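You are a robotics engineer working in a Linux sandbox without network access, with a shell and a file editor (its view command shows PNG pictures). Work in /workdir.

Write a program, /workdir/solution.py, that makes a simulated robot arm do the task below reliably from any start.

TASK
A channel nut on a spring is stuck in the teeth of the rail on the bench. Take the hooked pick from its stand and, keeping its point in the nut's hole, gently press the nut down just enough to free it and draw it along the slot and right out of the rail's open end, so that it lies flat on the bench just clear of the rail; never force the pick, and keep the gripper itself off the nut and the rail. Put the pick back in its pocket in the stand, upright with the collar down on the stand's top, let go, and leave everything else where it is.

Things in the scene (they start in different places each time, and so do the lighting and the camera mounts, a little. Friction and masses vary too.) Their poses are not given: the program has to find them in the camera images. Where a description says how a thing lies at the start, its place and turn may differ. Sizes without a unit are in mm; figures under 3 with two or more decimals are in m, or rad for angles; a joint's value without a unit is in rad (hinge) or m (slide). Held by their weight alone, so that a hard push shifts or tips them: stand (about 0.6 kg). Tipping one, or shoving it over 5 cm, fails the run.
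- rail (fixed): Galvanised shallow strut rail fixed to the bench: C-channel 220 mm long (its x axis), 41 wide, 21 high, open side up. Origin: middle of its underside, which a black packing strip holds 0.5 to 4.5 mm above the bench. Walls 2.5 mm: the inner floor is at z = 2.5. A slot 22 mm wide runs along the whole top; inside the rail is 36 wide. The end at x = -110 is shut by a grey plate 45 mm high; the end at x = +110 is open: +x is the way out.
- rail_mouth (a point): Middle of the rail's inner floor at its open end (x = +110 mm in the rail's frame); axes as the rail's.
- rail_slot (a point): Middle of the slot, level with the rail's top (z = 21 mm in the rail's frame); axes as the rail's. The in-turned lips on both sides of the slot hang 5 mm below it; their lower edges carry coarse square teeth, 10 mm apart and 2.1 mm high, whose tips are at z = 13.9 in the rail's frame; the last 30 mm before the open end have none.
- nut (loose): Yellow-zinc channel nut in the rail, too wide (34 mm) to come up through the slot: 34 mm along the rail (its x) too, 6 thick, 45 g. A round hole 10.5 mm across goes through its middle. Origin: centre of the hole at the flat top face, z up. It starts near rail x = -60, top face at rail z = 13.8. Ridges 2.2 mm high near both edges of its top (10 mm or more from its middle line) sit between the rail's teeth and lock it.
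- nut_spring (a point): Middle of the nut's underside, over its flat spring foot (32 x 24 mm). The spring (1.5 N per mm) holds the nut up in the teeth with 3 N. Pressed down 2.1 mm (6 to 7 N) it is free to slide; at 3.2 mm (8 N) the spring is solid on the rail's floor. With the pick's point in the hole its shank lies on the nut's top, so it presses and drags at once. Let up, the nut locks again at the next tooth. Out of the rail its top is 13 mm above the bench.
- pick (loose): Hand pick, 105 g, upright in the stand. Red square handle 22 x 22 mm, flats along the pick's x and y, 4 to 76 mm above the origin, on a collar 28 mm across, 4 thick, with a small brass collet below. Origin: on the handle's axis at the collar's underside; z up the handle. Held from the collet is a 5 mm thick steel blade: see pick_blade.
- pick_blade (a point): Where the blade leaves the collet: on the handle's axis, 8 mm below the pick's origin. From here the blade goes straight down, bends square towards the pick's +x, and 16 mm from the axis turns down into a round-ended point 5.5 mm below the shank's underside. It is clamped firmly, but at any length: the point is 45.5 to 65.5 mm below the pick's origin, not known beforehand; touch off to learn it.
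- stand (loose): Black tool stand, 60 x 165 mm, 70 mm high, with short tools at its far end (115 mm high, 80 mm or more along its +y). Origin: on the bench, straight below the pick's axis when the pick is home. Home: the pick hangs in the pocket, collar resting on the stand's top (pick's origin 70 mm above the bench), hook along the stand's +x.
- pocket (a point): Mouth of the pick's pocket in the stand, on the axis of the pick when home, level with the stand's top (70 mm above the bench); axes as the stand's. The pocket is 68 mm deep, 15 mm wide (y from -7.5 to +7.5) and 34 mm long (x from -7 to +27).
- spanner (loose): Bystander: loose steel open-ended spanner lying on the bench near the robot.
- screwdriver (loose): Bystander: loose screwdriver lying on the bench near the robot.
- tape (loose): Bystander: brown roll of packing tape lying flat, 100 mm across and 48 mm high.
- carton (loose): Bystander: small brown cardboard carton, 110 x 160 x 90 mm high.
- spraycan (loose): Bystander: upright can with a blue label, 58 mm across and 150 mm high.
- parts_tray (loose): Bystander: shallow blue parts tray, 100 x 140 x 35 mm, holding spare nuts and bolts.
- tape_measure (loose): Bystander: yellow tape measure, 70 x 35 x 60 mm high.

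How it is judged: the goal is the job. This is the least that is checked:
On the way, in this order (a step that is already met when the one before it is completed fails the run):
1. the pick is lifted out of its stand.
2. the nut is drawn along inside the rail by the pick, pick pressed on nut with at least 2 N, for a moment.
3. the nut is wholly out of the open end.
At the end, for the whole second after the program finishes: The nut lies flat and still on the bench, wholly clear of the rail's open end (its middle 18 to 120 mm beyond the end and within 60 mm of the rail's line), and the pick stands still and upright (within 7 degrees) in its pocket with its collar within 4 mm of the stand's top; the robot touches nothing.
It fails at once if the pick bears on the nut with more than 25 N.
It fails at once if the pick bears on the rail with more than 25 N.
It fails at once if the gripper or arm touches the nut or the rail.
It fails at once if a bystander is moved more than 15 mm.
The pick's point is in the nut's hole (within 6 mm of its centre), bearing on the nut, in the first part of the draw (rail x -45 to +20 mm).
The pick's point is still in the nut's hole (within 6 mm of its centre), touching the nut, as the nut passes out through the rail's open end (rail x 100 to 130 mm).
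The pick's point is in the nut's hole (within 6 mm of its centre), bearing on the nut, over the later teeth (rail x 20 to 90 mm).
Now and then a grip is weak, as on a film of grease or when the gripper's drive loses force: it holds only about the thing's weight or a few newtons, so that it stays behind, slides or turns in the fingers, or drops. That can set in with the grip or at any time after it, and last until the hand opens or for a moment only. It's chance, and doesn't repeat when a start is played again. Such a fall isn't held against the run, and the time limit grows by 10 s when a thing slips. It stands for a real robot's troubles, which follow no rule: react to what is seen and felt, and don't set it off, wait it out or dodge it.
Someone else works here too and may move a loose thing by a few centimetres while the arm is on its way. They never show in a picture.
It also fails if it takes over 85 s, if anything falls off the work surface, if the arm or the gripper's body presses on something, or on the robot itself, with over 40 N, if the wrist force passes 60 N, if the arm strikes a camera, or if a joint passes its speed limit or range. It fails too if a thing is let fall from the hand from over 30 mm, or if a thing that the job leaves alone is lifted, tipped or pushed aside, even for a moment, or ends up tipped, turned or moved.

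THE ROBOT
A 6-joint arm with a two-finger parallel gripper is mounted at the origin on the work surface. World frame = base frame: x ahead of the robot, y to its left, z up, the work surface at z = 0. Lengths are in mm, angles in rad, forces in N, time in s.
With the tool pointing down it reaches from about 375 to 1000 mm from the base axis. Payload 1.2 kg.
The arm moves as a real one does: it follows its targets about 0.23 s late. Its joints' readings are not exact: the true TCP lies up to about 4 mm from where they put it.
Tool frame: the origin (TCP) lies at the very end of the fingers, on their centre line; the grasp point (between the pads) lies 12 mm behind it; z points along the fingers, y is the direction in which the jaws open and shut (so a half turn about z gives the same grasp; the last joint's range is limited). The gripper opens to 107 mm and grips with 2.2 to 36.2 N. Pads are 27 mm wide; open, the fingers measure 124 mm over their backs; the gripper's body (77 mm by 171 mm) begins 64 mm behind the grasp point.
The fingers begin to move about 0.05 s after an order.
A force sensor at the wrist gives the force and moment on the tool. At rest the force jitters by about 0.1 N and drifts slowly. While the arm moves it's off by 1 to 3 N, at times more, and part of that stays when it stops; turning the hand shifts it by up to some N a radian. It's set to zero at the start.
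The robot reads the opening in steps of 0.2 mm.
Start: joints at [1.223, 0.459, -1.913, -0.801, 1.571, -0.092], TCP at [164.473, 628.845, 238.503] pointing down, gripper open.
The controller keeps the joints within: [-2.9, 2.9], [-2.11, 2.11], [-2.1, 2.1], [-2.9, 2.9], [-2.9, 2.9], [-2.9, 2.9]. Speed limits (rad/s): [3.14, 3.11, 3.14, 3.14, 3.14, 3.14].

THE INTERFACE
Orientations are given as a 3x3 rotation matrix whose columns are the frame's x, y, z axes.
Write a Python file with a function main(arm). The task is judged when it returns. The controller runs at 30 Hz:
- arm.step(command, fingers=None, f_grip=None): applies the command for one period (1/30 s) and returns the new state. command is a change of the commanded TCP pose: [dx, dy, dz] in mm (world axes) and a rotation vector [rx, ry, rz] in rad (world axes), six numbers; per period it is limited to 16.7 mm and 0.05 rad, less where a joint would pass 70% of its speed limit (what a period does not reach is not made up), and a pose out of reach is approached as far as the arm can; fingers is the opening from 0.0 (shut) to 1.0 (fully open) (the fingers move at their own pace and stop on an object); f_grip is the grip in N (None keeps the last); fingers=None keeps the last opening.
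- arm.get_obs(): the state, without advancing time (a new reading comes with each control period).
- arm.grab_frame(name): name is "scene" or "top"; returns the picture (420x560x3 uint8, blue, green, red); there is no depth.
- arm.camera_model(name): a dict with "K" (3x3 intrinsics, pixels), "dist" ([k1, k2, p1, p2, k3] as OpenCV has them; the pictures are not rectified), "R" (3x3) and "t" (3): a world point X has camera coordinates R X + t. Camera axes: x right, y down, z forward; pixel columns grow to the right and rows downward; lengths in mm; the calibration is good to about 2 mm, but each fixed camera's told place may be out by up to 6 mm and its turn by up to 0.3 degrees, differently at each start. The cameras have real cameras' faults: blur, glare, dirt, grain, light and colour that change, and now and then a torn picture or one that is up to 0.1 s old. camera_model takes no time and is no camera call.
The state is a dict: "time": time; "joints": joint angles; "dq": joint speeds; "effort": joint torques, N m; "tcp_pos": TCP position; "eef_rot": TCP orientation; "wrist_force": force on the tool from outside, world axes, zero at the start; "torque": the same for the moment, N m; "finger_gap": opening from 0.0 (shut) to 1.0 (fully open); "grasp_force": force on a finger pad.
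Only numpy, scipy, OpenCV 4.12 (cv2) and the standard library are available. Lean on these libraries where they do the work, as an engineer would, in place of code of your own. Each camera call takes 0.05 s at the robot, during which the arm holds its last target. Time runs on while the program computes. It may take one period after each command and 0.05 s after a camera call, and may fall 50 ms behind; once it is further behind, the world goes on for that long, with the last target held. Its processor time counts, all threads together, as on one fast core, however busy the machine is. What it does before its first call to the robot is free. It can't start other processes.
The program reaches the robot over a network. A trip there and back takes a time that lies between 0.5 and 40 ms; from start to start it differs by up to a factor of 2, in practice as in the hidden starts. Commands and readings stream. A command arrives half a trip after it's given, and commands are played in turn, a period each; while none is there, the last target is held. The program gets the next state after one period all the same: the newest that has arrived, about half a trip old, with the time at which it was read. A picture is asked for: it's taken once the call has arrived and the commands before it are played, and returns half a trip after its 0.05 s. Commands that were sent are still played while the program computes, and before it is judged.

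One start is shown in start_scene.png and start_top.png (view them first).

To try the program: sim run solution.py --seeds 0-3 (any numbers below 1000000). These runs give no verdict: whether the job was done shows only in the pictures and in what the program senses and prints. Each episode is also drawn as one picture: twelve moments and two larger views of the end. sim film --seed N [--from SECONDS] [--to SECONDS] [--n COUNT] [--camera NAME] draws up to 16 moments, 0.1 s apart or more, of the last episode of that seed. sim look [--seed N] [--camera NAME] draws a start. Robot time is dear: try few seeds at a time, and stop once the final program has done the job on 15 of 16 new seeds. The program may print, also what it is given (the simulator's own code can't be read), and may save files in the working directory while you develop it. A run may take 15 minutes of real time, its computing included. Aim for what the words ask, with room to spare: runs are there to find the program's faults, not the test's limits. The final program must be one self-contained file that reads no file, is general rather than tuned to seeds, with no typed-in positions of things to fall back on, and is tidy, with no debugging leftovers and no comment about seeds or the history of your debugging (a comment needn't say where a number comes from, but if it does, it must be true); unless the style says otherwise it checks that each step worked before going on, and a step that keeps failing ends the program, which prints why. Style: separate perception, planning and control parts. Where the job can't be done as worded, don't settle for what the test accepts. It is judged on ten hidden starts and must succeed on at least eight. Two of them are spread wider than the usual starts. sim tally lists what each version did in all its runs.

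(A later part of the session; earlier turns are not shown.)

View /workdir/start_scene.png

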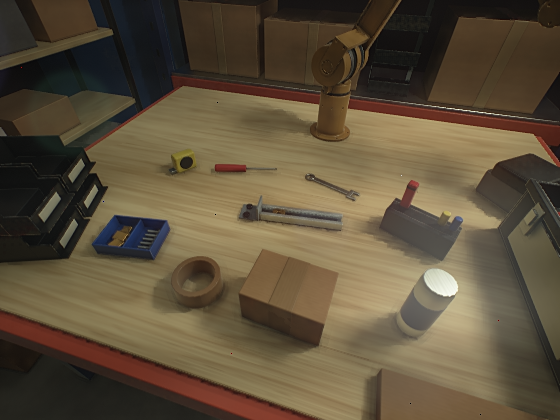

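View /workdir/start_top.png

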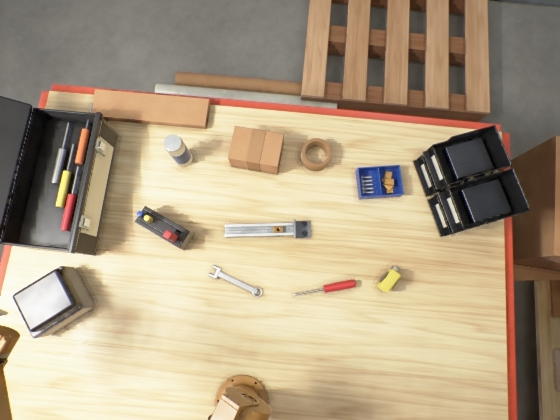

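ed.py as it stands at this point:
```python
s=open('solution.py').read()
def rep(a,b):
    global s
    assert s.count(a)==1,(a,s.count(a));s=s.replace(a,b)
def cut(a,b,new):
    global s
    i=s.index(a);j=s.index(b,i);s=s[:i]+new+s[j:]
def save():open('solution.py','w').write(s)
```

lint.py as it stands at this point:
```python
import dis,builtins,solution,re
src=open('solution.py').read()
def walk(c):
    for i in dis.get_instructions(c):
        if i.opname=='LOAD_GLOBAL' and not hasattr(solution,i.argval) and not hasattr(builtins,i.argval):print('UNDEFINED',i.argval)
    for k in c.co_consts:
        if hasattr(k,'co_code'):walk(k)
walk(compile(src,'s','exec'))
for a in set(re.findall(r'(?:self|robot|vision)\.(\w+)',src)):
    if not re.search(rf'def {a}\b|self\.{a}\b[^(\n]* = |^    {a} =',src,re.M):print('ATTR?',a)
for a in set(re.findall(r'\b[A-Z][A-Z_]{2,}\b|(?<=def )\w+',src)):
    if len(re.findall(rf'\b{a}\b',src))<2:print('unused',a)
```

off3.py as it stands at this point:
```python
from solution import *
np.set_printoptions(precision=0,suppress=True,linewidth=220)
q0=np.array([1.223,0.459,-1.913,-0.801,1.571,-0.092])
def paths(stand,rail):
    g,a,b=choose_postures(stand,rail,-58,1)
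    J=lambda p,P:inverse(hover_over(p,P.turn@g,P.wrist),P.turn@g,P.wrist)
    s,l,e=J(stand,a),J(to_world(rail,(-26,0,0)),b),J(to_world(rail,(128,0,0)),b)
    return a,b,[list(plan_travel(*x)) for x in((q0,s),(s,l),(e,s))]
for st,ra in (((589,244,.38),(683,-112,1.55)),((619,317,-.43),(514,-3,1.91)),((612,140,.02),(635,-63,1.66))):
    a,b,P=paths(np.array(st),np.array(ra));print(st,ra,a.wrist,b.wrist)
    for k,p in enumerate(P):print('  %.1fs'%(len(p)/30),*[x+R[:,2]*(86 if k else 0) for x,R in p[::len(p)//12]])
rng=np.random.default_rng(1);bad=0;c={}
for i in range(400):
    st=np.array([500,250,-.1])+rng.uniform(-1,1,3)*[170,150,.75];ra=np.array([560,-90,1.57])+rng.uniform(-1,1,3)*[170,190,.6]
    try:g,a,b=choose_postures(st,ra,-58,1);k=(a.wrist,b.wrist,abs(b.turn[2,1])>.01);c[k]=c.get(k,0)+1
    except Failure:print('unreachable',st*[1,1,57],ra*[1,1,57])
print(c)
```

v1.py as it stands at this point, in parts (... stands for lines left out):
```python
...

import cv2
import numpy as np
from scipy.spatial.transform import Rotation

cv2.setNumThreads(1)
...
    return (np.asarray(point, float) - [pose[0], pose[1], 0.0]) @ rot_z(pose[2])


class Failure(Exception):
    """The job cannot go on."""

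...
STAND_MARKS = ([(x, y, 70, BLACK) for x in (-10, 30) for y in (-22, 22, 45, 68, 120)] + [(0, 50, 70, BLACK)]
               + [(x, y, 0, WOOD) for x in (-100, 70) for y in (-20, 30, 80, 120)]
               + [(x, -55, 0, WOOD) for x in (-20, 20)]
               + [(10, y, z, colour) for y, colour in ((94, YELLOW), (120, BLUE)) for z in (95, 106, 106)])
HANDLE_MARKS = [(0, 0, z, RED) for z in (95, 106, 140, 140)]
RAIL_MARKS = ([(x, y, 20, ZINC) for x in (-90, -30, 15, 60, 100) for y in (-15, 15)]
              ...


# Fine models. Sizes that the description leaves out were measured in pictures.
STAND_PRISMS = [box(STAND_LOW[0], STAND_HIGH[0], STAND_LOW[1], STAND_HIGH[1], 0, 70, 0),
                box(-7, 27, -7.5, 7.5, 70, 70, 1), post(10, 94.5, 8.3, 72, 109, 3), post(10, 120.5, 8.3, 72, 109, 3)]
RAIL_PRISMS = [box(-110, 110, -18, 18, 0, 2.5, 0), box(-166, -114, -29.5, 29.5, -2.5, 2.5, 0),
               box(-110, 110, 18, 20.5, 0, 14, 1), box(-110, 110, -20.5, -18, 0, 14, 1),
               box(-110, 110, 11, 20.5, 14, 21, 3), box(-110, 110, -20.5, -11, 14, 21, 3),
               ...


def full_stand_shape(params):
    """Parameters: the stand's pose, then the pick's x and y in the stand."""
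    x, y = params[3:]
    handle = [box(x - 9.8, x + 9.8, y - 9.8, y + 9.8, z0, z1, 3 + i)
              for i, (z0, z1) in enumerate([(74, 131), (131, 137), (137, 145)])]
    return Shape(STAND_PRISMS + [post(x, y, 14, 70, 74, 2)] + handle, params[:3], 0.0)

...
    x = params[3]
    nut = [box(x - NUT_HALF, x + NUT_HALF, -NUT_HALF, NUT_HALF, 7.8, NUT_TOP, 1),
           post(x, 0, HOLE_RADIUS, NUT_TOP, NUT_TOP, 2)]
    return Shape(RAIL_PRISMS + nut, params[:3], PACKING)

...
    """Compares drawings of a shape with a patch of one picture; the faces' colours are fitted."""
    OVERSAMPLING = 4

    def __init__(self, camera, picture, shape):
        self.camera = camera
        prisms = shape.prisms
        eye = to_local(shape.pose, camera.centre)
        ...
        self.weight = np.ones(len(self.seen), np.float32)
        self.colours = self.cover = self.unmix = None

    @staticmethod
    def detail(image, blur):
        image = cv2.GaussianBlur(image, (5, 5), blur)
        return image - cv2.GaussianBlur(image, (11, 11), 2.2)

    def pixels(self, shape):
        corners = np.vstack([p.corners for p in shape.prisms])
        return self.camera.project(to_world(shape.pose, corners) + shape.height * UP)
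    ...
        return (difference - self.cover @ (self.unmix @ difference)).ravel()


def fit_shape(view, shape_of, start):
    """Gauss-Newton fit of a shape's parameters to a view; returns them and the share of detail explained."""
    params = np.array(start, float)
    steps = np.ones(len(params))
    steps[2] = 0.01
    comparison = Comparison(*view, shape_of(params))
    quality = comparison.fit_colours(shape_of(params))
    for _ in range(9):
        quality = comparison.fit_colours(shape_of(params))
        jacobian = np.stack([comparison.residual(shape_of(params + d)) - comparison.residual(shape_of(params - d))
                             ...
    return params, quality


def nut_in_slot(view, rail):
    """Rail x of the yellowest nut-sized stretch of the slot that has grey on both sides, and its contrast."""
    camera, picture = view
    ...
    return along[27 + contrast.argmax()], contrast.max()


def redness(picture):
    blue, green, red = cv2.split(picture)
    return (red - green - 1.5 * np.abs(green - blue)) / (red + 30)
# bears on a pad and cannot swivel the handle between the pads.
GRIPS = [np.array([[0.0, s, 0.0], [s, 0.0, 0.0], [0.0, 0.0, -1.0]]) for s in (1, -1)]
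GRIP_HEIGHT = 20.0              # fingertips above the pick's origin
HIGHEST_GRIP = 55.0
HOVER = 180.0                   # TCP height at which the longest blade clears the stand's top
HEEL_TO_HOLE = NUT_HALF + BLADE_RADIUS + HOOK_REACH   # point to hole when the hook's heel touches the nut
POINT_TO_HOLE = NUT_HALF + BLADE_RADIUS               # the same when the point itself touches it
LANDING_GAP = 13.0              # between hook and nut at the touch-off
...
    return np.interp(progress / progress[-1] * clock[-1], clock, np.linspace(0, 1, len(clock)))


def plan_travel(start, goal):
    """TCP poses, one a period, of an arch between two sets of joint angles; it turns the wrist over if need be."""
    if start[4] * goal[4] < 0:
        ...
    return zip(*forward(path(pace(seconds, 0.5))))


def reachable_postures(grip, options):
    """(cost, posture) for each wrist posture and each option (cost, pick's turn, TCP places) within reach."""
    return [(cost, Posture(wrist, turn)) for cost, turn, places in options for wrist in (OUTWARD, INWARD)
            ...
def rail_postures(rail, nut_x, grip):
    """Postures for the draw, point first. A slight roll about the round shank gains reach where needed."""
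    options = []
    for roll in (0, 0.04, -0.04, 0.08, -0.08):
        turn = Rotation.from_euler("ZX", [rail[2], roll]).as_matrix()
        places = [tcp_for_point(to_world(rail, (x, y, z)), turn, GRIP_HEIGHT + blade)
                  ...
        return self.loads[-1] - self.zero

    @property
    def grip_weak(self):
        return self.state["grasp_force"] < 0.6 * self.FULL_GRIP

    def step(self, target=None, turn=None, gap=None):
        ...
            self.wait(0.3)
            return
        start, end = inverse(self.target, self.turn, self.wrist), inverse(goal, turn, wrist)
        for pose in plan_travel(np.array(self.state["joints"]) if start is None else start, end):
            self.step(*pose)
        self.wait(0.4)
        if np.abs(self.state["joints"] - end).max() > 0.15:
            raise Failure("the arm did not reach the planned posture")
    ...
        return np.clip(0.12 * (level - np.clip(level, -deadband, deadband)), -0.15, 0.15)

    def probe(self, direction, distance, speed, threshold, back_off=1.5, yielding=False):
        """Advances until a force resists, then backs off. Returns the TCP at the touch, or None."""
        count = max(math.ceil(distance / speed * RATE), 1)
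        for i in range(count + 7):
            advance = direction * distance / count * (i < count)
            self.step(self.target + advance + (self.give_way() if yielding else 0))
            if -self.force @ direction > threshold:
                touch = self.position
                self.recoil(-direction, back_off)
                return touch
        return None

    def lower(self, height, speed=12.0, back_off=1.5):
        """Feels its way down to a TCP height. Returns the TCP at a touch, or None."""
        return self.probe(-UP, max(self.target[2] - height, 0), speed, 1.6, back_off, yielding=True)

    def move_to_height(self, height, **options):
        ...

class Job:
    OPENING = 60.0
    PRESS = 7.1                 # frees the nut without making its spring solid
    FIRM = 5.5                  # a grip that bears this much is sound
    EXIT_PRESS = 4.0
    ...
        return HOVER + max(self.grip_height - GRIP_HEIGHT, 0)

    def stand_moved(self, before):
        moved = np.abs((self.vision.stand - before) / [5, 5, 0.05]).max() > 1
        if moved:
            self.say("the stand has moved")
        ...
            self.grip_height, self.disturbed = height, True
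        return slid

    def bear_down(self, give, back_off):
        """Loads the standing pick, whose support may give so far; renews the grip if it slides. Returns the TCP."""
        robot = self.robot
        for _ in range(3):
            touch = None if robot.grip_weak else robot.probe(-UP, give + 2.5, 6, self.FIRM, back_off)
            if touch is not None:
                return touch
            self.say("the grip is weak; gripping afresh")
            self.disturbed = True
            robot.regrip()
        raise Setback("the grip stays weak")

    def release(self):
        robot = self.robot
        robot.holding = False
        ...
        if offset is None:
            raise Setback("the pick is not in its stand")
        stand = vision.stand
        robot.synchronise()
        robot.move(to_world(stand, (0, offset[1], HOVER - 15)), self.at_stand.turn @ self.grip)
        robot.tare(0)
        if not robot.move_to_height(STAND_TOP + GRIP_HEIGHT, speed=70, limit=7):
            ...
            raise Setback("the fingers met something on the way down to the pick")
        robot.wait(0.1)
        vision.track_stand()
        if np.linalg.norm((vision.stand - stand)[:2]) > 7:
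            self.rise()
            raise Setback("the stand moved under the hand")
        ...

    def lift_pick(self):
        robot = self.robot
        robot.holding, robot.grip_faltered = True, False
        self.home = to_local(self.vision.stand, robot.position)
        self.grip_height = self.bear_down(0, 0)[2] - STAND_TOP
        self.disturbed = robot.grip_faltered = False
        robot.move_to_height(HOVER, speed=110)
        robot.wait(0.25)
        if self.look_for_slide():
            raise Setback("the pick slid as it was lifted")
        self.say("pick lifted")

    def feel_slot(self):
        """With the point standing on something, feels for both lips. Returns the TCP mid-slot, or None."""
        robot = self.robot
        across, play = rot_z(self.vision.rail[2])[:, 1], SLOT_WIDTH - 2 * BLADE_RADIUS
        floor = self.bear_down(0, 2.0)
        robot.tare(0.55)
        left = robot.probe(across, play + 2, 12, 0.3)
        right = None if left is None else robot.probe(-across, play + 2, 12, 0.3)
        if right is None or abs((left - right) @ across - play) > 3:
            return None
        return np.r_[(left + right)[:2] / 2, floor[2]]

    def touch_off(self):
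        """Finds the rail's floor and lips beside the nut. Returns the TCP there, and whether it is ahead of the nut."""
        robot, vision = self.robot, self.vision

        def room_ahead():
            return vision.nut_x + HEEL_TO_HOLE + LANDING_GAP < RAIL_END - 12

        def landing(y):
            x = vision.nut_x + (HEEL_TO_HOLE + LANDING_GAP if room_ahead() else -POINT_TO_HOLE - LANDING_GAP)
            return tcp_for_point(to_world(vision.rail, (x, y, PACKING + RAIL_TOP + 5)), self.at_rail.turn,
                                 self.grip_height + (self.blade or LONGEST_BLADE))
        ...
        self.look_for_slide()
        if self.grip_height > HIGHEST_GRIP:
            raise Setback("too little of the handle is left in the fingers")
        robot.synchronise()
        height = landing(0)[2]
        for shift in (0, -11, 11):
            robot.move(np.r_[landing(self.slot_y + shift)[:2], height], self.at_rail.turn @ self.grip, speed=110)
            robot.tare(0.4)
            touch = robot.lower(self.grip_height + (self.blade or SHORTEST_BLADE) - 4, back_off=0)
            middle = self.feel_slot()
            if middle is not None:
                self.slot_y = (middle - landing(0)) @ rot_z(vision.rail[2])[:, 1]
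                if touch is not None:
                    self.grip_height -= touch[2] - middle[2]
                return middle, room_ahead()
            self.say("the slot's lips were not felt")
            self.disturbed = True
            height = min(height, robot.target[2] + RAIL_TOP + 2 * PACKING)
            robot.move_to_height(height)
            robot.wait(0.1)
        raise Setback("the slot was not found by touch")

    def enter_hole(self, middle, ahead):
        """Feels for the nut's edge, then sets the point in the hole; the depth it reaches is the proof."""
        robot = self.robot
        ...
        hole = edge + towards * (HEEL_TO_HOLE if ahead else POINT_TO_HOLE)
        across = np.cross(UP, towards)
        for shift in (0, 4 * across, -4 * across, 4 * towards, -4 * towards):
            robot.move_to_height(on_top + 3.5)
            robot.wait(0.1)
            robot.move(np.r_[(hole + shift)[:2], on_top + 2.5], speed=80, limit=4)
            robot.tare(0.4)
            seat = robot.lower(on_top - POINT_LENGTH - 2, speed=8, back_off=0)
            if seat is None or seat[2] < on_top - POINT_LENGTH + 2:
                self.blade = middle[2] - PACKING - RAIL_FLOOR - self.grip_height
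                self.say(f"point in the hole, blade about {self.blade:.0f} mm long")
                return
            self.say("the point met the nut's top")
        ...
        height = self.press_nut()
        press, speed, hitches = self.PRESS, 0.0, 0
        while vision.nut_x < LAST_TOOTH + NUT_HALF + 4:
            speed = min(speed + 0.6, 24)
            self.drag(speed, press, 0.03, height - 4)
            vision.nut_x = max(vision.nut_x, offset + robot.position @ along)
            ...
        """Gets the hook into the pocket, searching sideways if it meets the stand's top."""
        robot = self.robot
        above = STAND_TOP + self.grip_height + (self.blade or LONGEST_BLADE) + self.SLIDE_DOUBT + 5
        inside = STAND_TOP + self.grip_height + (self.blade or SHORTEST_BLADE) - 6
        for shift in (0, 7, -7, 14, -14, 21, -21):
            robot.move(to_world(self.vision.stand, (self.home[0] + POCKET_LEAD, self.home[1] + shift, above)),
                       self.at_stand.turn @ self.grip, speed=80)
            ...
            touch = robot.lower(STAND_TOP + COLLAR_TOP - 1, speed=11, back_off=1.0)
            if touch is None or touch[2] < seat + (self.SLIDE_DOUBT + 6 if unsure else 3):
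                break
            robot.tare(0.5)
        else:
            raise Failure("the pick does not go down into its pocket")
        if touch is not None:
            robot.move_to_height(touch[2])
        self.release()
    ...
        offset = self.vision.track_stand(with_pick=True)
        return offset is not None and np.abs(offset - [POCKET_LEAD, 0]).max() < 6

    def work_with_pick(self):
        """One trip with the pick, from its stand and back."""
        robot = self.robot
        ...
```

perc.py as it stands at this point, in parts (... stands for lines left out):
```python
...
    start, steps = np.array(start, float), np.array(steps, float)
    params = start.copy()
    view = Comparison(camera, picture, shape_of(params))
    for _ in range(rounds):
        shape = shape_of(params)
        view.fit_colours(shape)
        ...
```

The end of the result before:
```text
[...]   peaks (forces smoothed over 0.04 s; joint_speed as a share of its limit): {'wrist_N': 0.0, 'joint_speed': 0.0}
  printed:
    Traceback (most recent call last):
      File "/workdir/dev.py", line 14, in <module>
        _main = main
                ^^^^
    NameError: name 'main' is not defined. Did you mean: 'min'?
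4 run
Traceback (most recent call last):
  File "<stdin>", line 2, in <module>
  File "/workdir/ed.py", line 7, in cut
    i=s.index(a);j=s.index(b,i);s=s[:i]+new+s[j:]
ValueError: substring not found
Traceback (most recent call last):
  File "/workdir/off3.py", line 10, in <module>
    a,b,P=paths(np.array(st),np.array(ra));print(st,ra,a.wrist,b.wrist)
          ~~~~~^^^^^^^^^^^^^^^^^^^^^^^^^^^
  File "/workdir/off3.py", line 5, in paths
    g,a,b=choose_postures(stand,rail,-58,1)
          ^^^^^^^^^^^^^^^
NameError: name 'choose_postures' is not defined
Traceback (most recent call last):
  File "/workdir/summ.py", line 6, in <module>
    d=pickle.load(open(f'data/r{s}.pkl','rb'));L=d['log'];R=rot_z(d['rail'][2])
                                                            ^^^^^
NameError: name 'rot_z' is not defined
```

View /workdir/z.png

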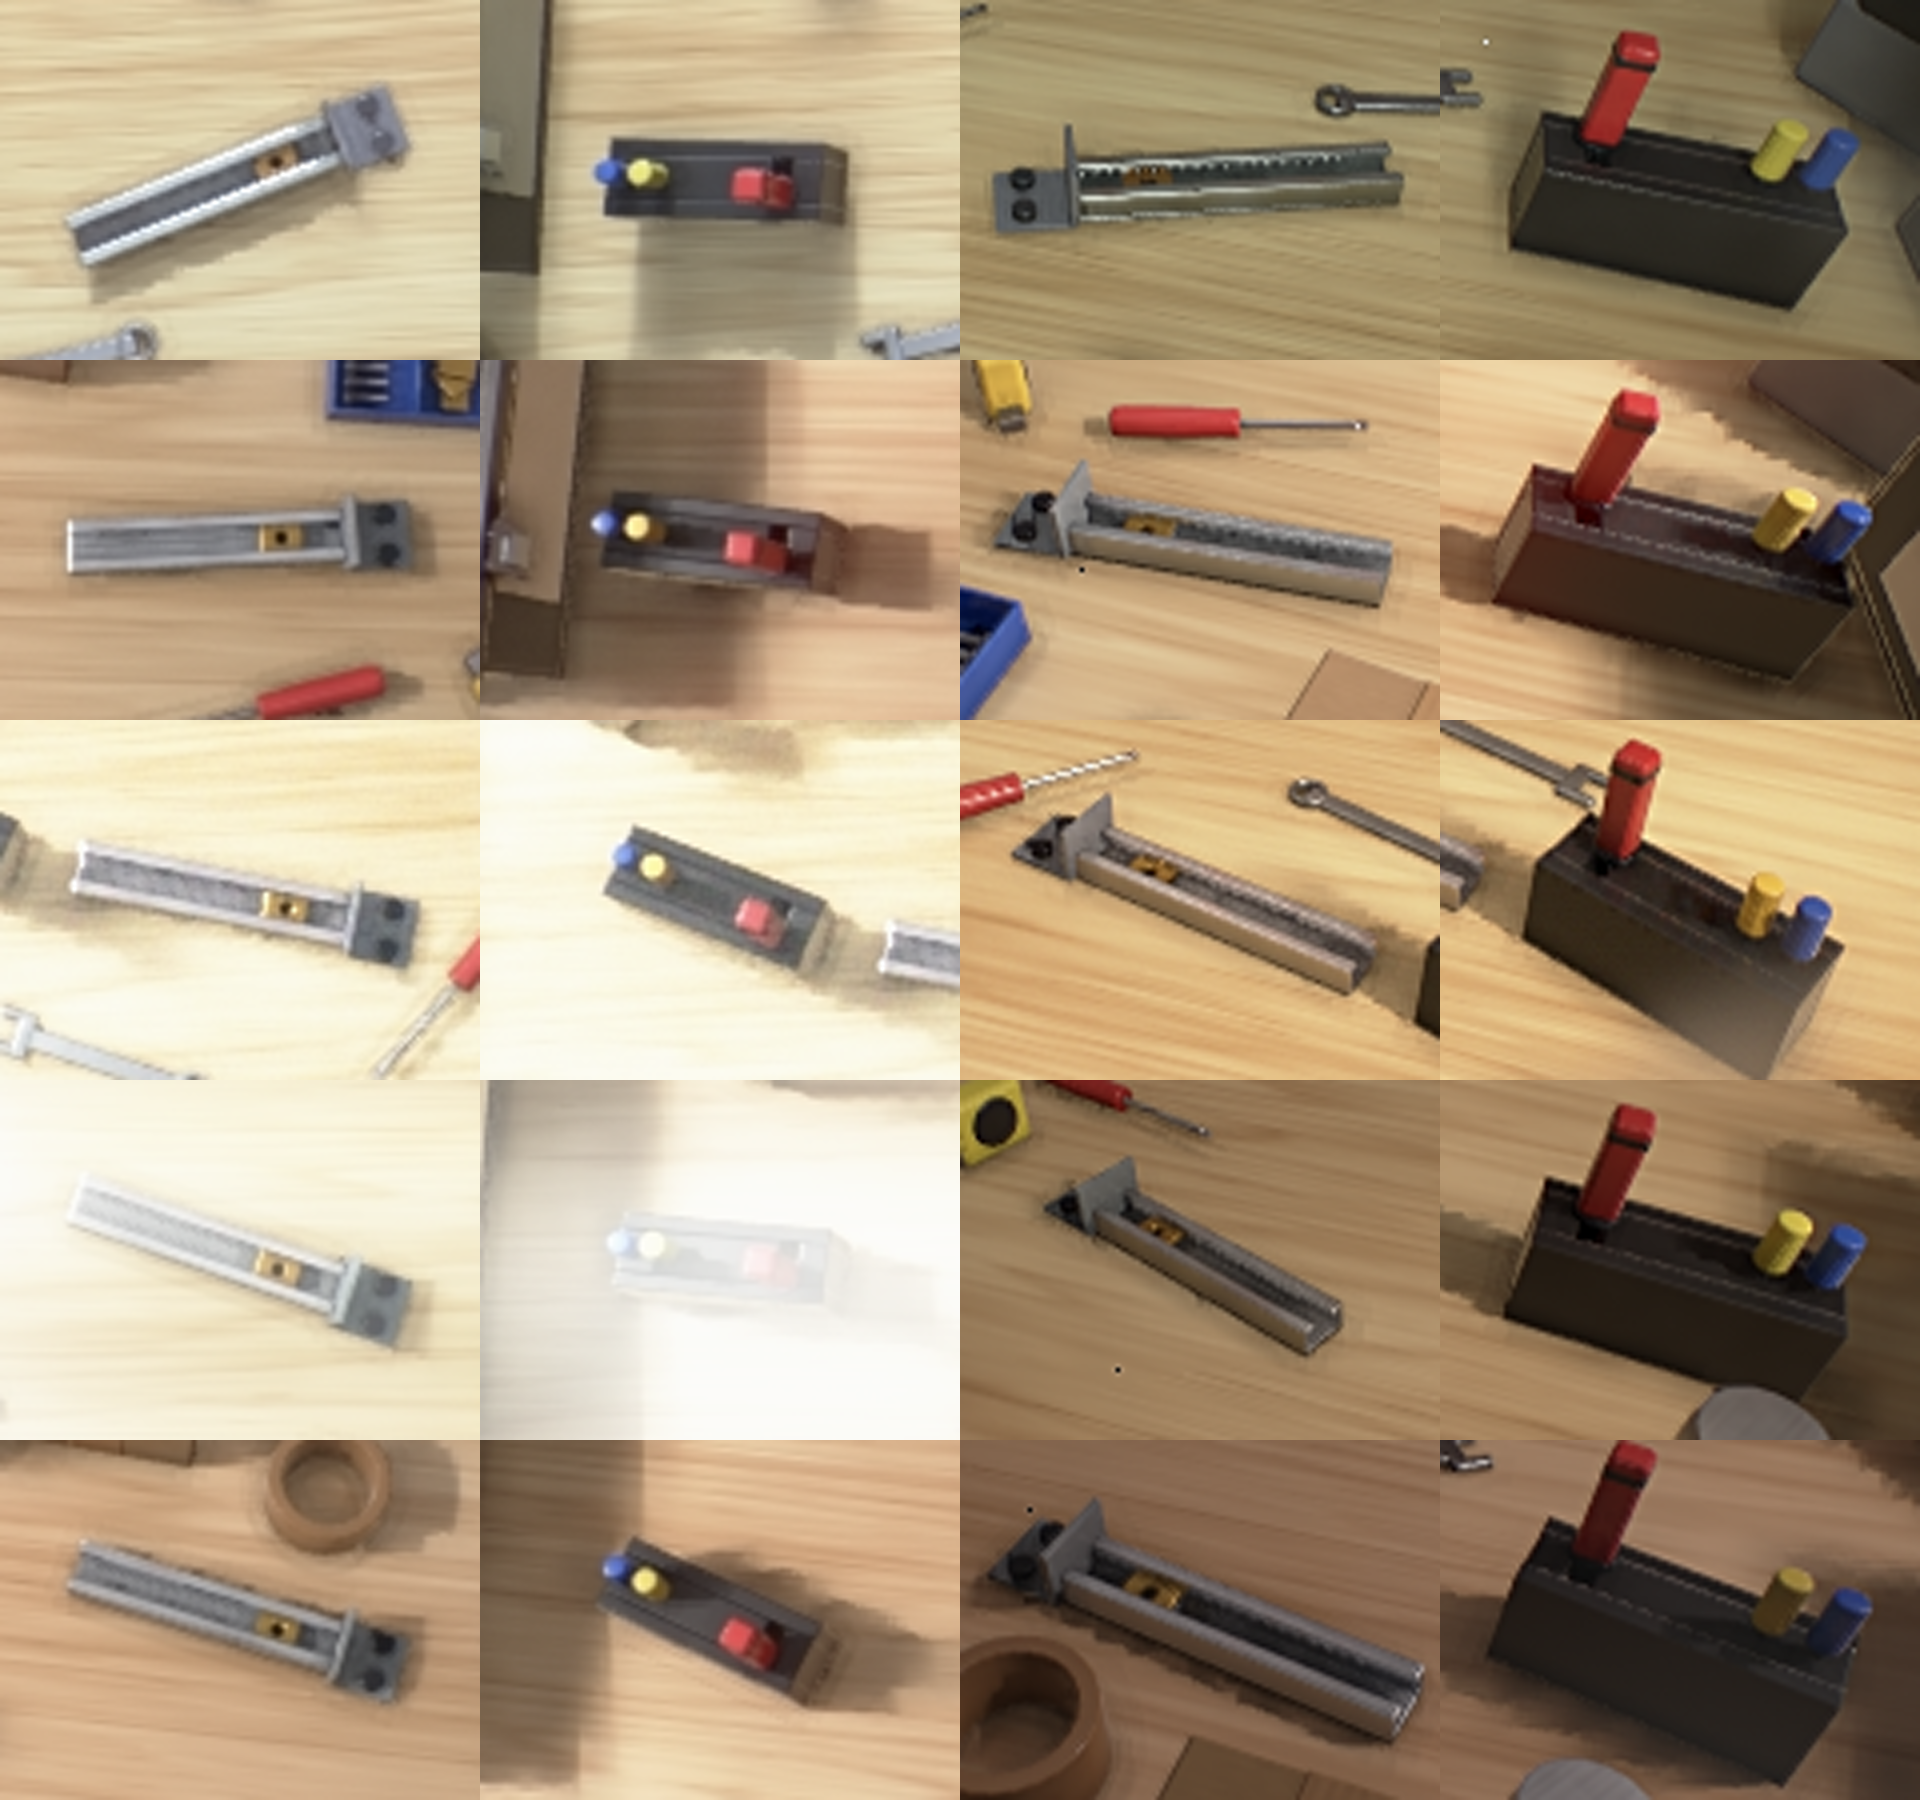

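```bash
cd /workdir; mkdir -p backup; grep -c "def main" v1.py && cp v1.py solution.py && cat > edit_a.py <<'E'
from ed import *
rep("def __init__(self, camera, picture, shape):\n        self.camera = camera","def __init__(self, camera, picture, shape, scale):\n        self.camera, self.scale = camera, scale")
cut("    @staticmethod\n    def detail","    def pixels",'''    def detail(self, image, blur):
        image = cv2.GaussianBlur(image, (0, 0), math.hypot(blur, self.scale - 1))
        return image - cv2.GaussianBlur(image, (0, 0), 2.2 * self.scale)

''')
rep('''def fit_shape(view, shape_of, start):
    """Gauss-Newton fit of a shape's parameters to a view; returns them and the share of detail explained."""''','''def fit_shape(view, shape_of, start, scale=1.0, rounds=9):
    """Gauss-Newton fit of a shape's parameters to a view; returns them and the share of detail explained.

    A larger scale compares blurred pictures, which pulls in from further away.
    """''')
rep("steps = np.ones(len(params))\n    steps[2] = 0.01","steps = np.full(len(params), scale)\n    steps[2] *= 0.01")
rep("Comparison(*view, shape_of(params))","Comparison(*view, shape_of(params), scale)")
rep("for _ in range(9):","for _ in range(rounds):")
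rep('''then the pick's x and y in the stand."""
    x, y = params[3:]''','''then optionally the pick's x and y in the stand."""
    x, y = params[3:] if len(params) > 3 else (0, 0)''')
rep("def nut_in_slot(",'''def fit_rail(view, rough):
    pose, _ = best_match([view], RAIL_MARKS, *grid_around(rough, 12, 1.5, 6, 1))
    return fit_shape(view, rail_shape, np.r_[pose, nut_in_slot(view, pose)[0]])


def fit_stand(view, shape_of, starts):
    """Fits coarsely from each start, then finely from the best of these."""
    pose, _ = max((fit_shape(view, shape_of, start, scale=2.5, rounds=5) for start in starts), key=lambda fit: fit[1])
    return fit_shape(view, shape_of, pose)


def fit_full_stand(view, rough):
    pose, _ = best_match([view], STAND_MARKS + HANDLE_MARKS, *grid_around(rough, 12, 2, 6, 2))
    return fit_stand(view, full_stand_shape, [rough, pose])


def nut_in_slot(''')
cut("def redness(","# ------",'''def handle_contrast(view, stand):
    """How the colour where the handle of a pick at home would be differs from the colour on either side."""
    camera, picture = view
    points = to_world(stand, [[(0, y, z) for z in range(110, 145, 3)] for y in (-28, -23, -4, 0, 4, 23, 28)])
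    colours = camera.sample(picture, points).mean(1) @ OPPONENT_COLOURS.T
    return colours[2:5].mean(0) - colours[[0, 1, 5, 6]].mean(0)


class Vision:
    """What the cameras tell about the things. Poses are (x, y, yaw) on the bench.

    The survey averages both cameras. Later the arm hides things from above, so changes are
    followed in the scene camera alone, relative to what it saw in the survey.
    """
    LEAST_QUALITY = 0.25

    def __init__(self, arm):
        self.arm = arm
        self.cameras = {name: Camera(arm.camera_model(name)) for name in ("top", "scene")}
        self.stand = self.rail = self.nut_x = None
        self.stand_bias = self.rail_bias = self.pick_bias = self.handle_contrast = self.background = None

    def view(self, name):
        """The median of three pictures, which removes torn ones."""
        a, b, c = (self.arm.grab_frame(name) for _ in range(3))
        return self.cameras[name], np.maximum(np.minimum(a, b), np.minimum(np.maximum(a, b), c)).astype(np.float32)

    def find(self, name, views, marks, fit):
        """Searches the bench for a thing; returns its averaged parameters and the scene camera's own."""
        rough, score = best_match(views, marks, np.arange(270.0, 860, 6), np.arange(-450.0, 520, 6),
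                                  np.radians(np.arange(-180.0, 180, 6)))
        params, quality = (np.array(column) for column in zip(*(fit(view, rough) for view in views)))
        good = quality > self.LEAST_QUALITY
        if score < 0.45 or not good.any():
            raise Setback(f"the {name} was not found in the pictures")
        mean = np.average(params, 0, good * quality ** 4 * [4, 1])      # turn and details show best from above
        mean[:2] = params[good, :2].mean(0)                             # the place is limited by the calibration
        return mean, params[1]

    def survey(self):
        top, scene = self.view("top"), self.view("scene")
        rail, seen = self.find("rail", [top, scene], RAIL_MARKS, fit_rail)
        self.rail, self.nut_x, self.rail_bias = rail[:3], rail[3], seen[:3] - rail[:3]
        self.stand, seen = self.find("stand", [top, scene], STAND_MARKS + HANDLE_MARKS, fit_full_stand)
        seen, _ = fit_shape(scene, full_stand_shape, np.r_[seen, 0, 0])
        self.stand_bias, self.pick_bias = seen[:3] - self.stand, seen[3:]
        self.handle_contrast, self.background = handle_contrast(scene, seen), scene[1]

    def track_stand(self, with_pick=False):
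        """Updates the stand's pose if it has moved. With the pick, returns how far from home it seems, or None."""
        view = self.view("scene")
        marks = STAND_MARKS + (HANDLE_MARKS if with_pick else [])
        shape_of, extras = (full_stand_shape, self.pick_bias) if with_pick else (empty_stand_shape, [])
        before = self.stand + self.stand_bias
        params, quality = fit_shape(view, shape_of, np.r_[before, extras])
        rough, _ = best_match([view], marks, *grid_around(before, 75, 3, 30, 3))
        if differ(rough, before, 9, 0.12) or differ(params, before, 2.5, 0.035):
            pose, _ = fit_stand(view, shape_of, [rough, params[:3]])
            other, other_quality = fit_shape(view, shape_of, np.r_[pose, extras])
            if other_quality > quality:
                params, quality = other, other_quality
        if quality > 0.8 * self.LEAST_QUALITY and differ(params, before, 2.5, 0.035):
            self.stand = params[:3] - self.stand_bias
        expected = self.handle_contrast
        if with_pick and handle_contrast(view, params) @ expected > 0.35 * expected @ expected:
            return params[3:] - self.pick_bias
        return None

    def track_nut(self):
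        """Updates the nut's rail x if it plainly shows elsewhere in the slot; tells whether it shows there."""
        x, contrast = nut_in_slot(self.view("scene"), self.rail + self.rail_bias)
        if contrast > 0.06 and abs(x - self.nut_x) > 7:
            self.nut_x = x
        return contrast > 0.06

    def grip_height(self, tcp):
        """How far the pick's origin hangs below the fingertips, from where the handle's red ends; None if unseen."""
        camera, picture = self.view("scene")
        centre = tcp + np.r_[self.stand_bias[:2] + self.rail_bias[:2], 0] / 2
        sight = camera.centre - centre
        across = np.cross(sight, UP) / np.hypot(sight[0], sight[1])
        depth, side = np.meshgrid(np.arange(0.0, 100), np.arange(-28.0, 29), indexing="ij")
        new_red = (picture - self.background) @ np.array([1, -2, 1], np.float32)
        strip = camera.sample(new_red, centre - depth[..., None] * UP + side[..., None] * across)
        strip = cv2.blur(strip, (13, 5))
        profile = strip[:, 14:-14].max(1) - np.maximum((strip[:, 0] + strip[:, -1]) / 2, 0)
        peak = profile.argmax()
        if profile[peak] < 12:
            return None
        runs, _ = ndimage.label(ndimage.binary_closing(profile > profile[peak] / 2, np.ones(9), border_value=1))
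        near_edge = HANDLE_WIDTH / 2 * sight[2] / np.hypot(sight[0], sight[1])
        return np.flatnonzero(runs == runs[peak])[-1] - near_edge + COLLAR_TOP


''')
rep("from scipy.spatial","from scipy import ndimage\nfrom scipy.spatial")
rep("class Failure(",'''def differ(pose, other, distance, angle):
    return math.dist(pose[:2], other[:2]) > distance or abs(pose[2] - other[2]) > angle


class Failure(''')
rep("np.abs((self.vision.stand - before) / [5, 5, 0.05]).max() > 1","differ(self.vision.stand, before, 5, 0.06)")
rep("np.linalg.norm((vision.stand - stand)[:2]) > 7","differ(vision.stand, stand, 7, 0.15)")
cut("STAND_PRISMS =","RAIL_PRISMS",'''STAND_PRISMS = [box(-18.6, 39.5, -30.6, 133.5, 0, 70, 0), box(-7, 27, -7.5, 7.5, 70, 70, 1),
                post(10, 92.3, 8.3, 79, 112, 3), post(10, 118, 8.3, 79, 112, 3)]
''')
rep("x - 9.8, x + 9.8, y - 9.8, y + 9.8","x - 9.6, x + 9.6, y - 9.6, y + 9.6")
rep("[(74, 131), (131, 137), (137, 145)]","[(76, 131.5), (131.5, 137.5), (137.5, 144)]")
rep("((94, YELLOW), (120, BLUE))","((92, YELLOW), (118, BLUE))")

cut("def plan_travel","def reachable_postures",'''def raised(joints, height, inward_radius):
    """A tool-down posture at another height, with the same bearing and the same angle of the last joint."""
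    radius = np.linalg.norm(forward(joints)[0][0, :2])
    radius = max(radius, 625) if joints[4] > 0 else min(radius, inward_radius)
    lifted = inverse(np.array([radius, 0, height]), GRIPS[0], np.sign(joints[4]))
    return np.r_[joints[0], lifted[1:5], joints[5]]


def arch(start, summit, goal, steady):
    """Rows of joint angles that pause at a summit midway, except for the steady joints."""
    s = np.linspace(0, 1, 101)[:, None]
    joints = summit + (np.where(s < 0.5, start, goal) - summit) * (2 * s - 1) ** 2
    joints[:, steady] = (start + s * (goal - start))[:, steady]
    return joints


def wrist_turn(start, goal):
    """Rows of joint angles that turn the wrist over, high enough for the pick to swing clear of everything."""
    first, last = raised(start, 265, 560), raised(goal, 265, 560)
    summit = inverse(np.array([640.0, 0, 350]), GRIPS[0], OUTWARD)
    summit[3] += math.pi / 2
    summit[5] = (start[5] + goal[5]) / 2
    # The four joints that are parallel at the wrist's singularity are at rest as it is crossed.
    joints = np.vstack([np.linspace(start, first, 16), arch(first, summit, last, [0, 4]), np.linspace(last, goal, 16)])
    return ndimage.uniform_filter1d(np.pad(joints, ((4, 4), (0, 0)), "edge"), 9, axis=0, mode="nearest")


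def plan_travel(start, goal):
    """TCP poses, one a period, that lead over the things on the bench from one set of joint angles to another."""
    if start[4] * goal[4] < 0:
        joints = wrist_turn(start, goal)
    else:
        joints = arch(start, raised((start + goal) / 2, 250, 580), goal, [0, 4, 5])
    positions, turns = forward(joints)
    angles = Rotation.from_matrix(turns[1:] @ turns[:-1].transpose(0, 2, 1)).magnitude()
    seconds = np.max([np.linalg.norm(np.diff(positions, axis=0), axis=1) / 380, angles / 1.42,
                      np.abs(np.diff(joints, axis=0)).max(1) / 1.8], 0)
    path = make_interp_spline(np.linspace(0, 1, len(joints)), joints, k=1)
    return zip(*forward(path(pace(seconds, 0.5))))


''')
rep("from scipy.spatial","from scipy.interpolate import make_interp_spline\nfrom scipy.spatial")
rep("0.08, -0.08)","0.08, -0.08, 0.12, -0.12)")
rep("PRESS = 7.1 ","PRESS = 7.0 ")
rep("speed + 0.6, 24)","speed + 0.5, 17)")
rep("HIGHEST_GRIP = 55.0\n","HIGHEST_GRIP = 55.0\nLOWEST_TCP = COLLAR_TOP + SHORTEST_BLADE - 2          # any pick in the fingers has met the bench by then\n")
rep('''        for pose in plan_travel(np.array(self.state["joints"]) if start is None else start, end):
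            self.step(*pose)
''','''        holding, self.holding = self.holding, False       # a loss is reported once the tool points down again
        for pose in plan_travel(np.array(self.state["joints"]) if start is None else start, end):
            self.step(*pose)
            self.grip_faltered |= holding and self.grip_weak
        self.holding = holding
''')
rep('''    @property
    def grip_weak''','''    @property
    def mean_force(self):
        return np.mean(self.loads, 0) - self.zero

    @property
    def grip_weak''')
rep('''        """Advances until a force resists, then backs off. Returns the TCP at the touch, or None."""''','''        """Advances until a force resists, then backs off. Returns the TCP at the touch, or None.

        A sideways probe is given up if the grip weakens, as the pick would swivel in the fingers.
        """''')
rep('''                return touch
        return None
''','''                return touch
            if self.grip_weak and not direction[2]:
                self.recoil(-direction, 0)
                break
        return None
''')
cut("    def bear_down","    def release",'''    def bear_down(self, give, back_off, in_stand=False):
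        """Loads the standing pick, whose support may give so far, and returns the TCP there.

        If the fingers slide, the grip is renewed, but only once something is felt to carry the pick.
        """
        robot = self.robot
        for _ in range(5):
            if not robot.grip_weak:
                touch = robot.probe(-UP, give + 2.5, 6, self.FIRM, back_off)
                if touch is not None:
                    self.disturbed |= robot.grip_faltered
                    robot.grip_faltered = False
                    return touch
            elif not in_stand:
                robot.probe(-UP, give + 2.5, 6, 1.2, back_off=0)
                robot.step(robot.target - 0.5 * UP)
                robot.wait(0.2)
            if in_stand or robot.mean_force[2] > 0.8:
                self.say("the grip is weak; gripping afresh")
                robot.regrip()
        raise Setback("the pick does not bear a load")

    def withdraw(self):
        """Takes the pick up from the rail after a setback, making sure of the grip first."""
        robot = self.robot
        self.disturbed = True
        if robot.target[2] < HOVER - 5:
            robot.lower(LOWEST_TCP, back_off=0)
            self.bear_down(3.0, 0)
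            robot.move(robot.target + 20 * UP, speed=40)
        self.rise(self.carrying_height)
        robot.wait(0.25)

''')
rep("self.bear_down(0, 0)[2] - STAND_TOP\n        self.disturbed = robot.grip_faltered = False","self.bear_down(0, 0, in_stand=True)[2] - STAND_TOP\n        self.disturbed = False")
rep("robot.holding, robot.grip_faltered = True, False","robot.holding = True")
rep('''        if self.look_for_slide():
            raise Setback("the pick slid as it was lifted")''','''        if self.look_for_slide() or robot.grip_weak:
            raise Setback("the grip gave way as the pick was lifted")''')
cut("    def feel_slot","    def touch_off",'''    def feel_slot(self):
        """Feels down for the floor and sideways for both lips. Returns the TCP on the floor, mid-slot, or None."""
        robot = self.robot
        across, play = rot_z(self.vision.rail[2])[:, 1], SLOT_WIDTH - 2 * BLADE_RADIUS
        robot.lower(LOWEST_TCP, back_off=0)
        floor = self.bear_down(0, 2.0)
        robot.tare(0.55)
        lips = []
        for direction in (-across, across):
            lips.append(robot.probe(direction, play + 2, 12, 0.3))
            if robot.grip_faltered:
                return None
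            if lips[-1] is None:
                robot.move(robot.target - 7 * direction, speed=40)
                robot.wait(0.2)
                return None
        if abs((lips[1] - lips[0]) @ across - play) > 3:
            return None
        return np.r_[(lips[0] + lips[1])[:2] / 2, floor[2]]

''')
cut("        height = landing(0)[2]\n","    def enter_hole",'''        height = landing(0)[2]
        for shift in (0, 11):
            robot.move(np.r_[landing(self.slot_y + shift)[:2], height], self.at_rail.turn @ self.grip, speed=110)
            robot.tare(0.4)
            for _ in range(2):      # a point that landed on a lip has been swept off it by the second try
                middle = self.feel_slot()
                if middle is not None:
                    self.slot_y = (middle - landing(0)) @ rot_z(vision.rail[2])[:, 1]
                    return middle, room_ahead()
                self.say("the slot's lips were not felt")
            height = robot.target[2] + RAIL_TOP + 2 * PACKING
            robot.move_to_height(height)
            robot.wait(0.2)
        raise Setback("the slot was not found by touch")

''')
rep('''            robot.move_to_height(on_top + 3.5)
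''','''            if robot.grip_faltered:
                raise Setback("the grip faltered after the touch-off")
            robot.move_to_height(on_top + 3.5)
''')
rep('''            robot.move(np.r_[(hole + shift)[:2], on_top + 2.5], speed=80, limit=4)
''','''            if not robot.move(np.r_[(hole + shift)[:2], on_top + 3], speed=45, limit=4):
                raise Setback("the hook met something on its way over the nut")
''')
rep('''                self.blade = middle[2] - PACKING - RAIL_FLOOR - self.grip_height
''','''                hang = middle[2] - PACKING - RAIL_FLOOR
                self.blade = self.blade or float(np.clip(hang - self.grip_height, SHORTEST_BLADE, LONGEST_BLADE))
                self.grip_height = hang - self.blade
''')
rep("(self.blade or SHORTEST_BLADE) - 6\n","(SHORTEST_BLADE if self.disturbed else self.blade) - 6\n")
rep('''        robot.synchronise()
        self.enter_pocket()''','''        self.disturbed |= robot.grip_faltered
        robot.synchronise()
        self.enter_pocket()''')
rep('''            robot.tare(0.5)
        else:
            raise Failure("the pick does not go down into its pocket")
''','''            self.say("the pick stopped short of its seat")
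            robot.tare(0.5)
''')
cut("    def work_with_pick","    def run(",'''    def extract_nut(self):
        for _ in range(2):
            try:
                self.enter_hole(*self.touch_off())
                self.draw_nut()
                return
            except Setback as setback:
                self.say(setback)
                self.withdraw()
        raise Setback("the nut did not come out with this grip")

    def work_with_pick(self):
        """One trip with the pick, from its stand and back. With the nut already out, it reseats the pick."""
        self.retry(self.grip_pick)
        try:
            self.lift_pick()
            if self.nut_out:
                self.disturbed = True
            else:
                self.extract_nut()
        except Setback as setback:
            self.say(f"{setback}; putting the pick back")
            self.disturbed = True
            self.rise(self.carrying_height)
            self.robot.wait(0.25)
        self.return_pick()

''')
save()
E
python3 edit_a.py && cp solution.py backup/sol_a.py && python3 lint.py | grep -v 'unused [A-Z]'; python3 off3.py | cut -c1-260; OMP_NUM_THREADS=1 timeout 20 python3 -u off2.py | head -8
```

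```text
1
unused main
(589, 244, 0.38) (683, -112, 1.55) -1 1
  4.2s [164. 629. 238.] [176. 603. 256.] [216. 487. 251.] [252. 379. 284.] [296. 293. 340.] [362. 236. 395.] [476. 220. 414.] [567. 233. 387.] [596. 237. 334.] [587. 232. 284.] [553. 224. 257.] [534. 227. 247.] [587. 244. 182.]
  4.9s [589. 244.  94.] [542. 230. 152.] [609. 160. 179.] [687.  74. 234.] [705. -32. 318.] [ 644. -145.  389.] [ 505. -235.  414.] [ 372. -246.  398.] [ 334. -208.  331.] [ 385. -167.  243.] [ 505. -142.  179.] [ 663. -138.  169.] [ 682. -138.   94.]
  4.9s [686.  16.  94.] [680.  14. 167.] [529. -32. 175.] [413. -87. 235.] [ 362. -145.  322.] [ 394. -190.  393.] [ 522. -181.  414.] [654. -95. 389.] [706.   7. 316.] [684.  97. 233.] [606. 169. 179.] [542. 230. 152.] [589. 244.  94.]
(619, 317, -0.43) (514, -3, 1.91) 1 -1
  2.0s [164. 629. 238.] [173. 628. 239.] [215. 622. 242.] [275. 606. 246.] [333. 582. 248.] [388. 550. 250.] [438. 512. 250.] [485. 471. 244.] [529. 427. 232.] [570. 382. 214.] [603. 340. 193.] [618. 319. 181.]
  3.9s [619. 317.  94.] [621. 318. 135.] [558. 232. 167.] [473. 118. 193.] [407.  10. 260.] [389. -91. 350.] [ 447. -167.  408.] [ 572. -197.  409.] [ 658. -183.  355.] [ 671. -149.  266.] [ 627. -105.  195.] [557. -54. 171.] [524. -28. 116.]
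  3.9s [471. 118.  94.] [473. 118. 135.] [537.  88. 170.] [624.  46. 205.] [677.  -3. 283.] [665. -58. 369.] [ 579. -105.  412.] [ 460. -111.  407.] [395. -60. 351.] [406.  30. 261.] [472. 137. 191.] [563. 249. 167.] [621. 318. 125.] [619. 317.  94.]
(612, 140, 0.02) (635, -63, 1.66) -1 -1
  3.9s [164. 629. 238.] [172. 614. 258.] [212. 516. 248.] [248. 411. 268.] [287. 316. 315.] [344. 238. 375.] [437. 188. 412.] [548. 171. 407.] [618. 159. 347.] [616. 145. 286.] [585. 135. 257.] [554. 132. 257.] [604. 139. 192.]
  1.6s [612. 140.  94.] [611. 137.  98.] [604. 123. 113.] [593. 100. 135.] [585.  75. 152.] [580.  51. 161.] [579.  27. 164.] [585.   3. 160.] [596. -23. 149.] [612. -51. 130.] [628. -75. 108.] [636. -87.  96.] [637. -89.  94.]
  1.6s [624.  65.  94.] [621.  65.  98.] [612.  70. 113.] [597.  77. 135.] [583.  85. 152.] [575.  92. 161.] [571. 100. 164.] [573. 108. 160.] [580. 117. 148.] [592. 127. 129.] [605. 135. 108.] [611. 139.  96.] [612. 140.  94.]
unreachable [394. 218. -29.] [ 676. -132.  122.]
{(1, 1, np.False_): 20, (-1, -1, np.False_): 243, (1, -1, np.False_): 47, (-1, -1, np.True_): 16, (-1, 1, np.True_): 4, (-1, 1, np.False_): 59, (1, 1, np.True_): 6, (1, -1, np.True_): 4}
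0 [15, 17, 18, 17] 
    grip [0. 0. 0.] [0.1 0.2 0.3] [0.61 0.27] 0.8s
    grip [0. 0. 0.] [0.2 0.3 0.3] None 0.4s
    retu [0. 0. 0.] [0.3 0.1 0. ] None 0.3s
    empty->None
5 [20, 17, 17, 19] 
    grip [0. 0. 0.] [0.1 0.1 0.1] [-0.16 -0.  ] 1.3s
    grip [0. 0. 0.] [0.1 0.1 0. ] None 0.4s
Traceback (most recent call last):
  File "/workdir/off2.py", line 14, in <module>
    print(s,H,'\n    '+'\n    '.join(out))
    ~~~~~^^^^^^^^^^^^^^^^^^^^^^^^^^^^^^^^^
BrokenPipeError: [Errno 32] Broken pipe
```

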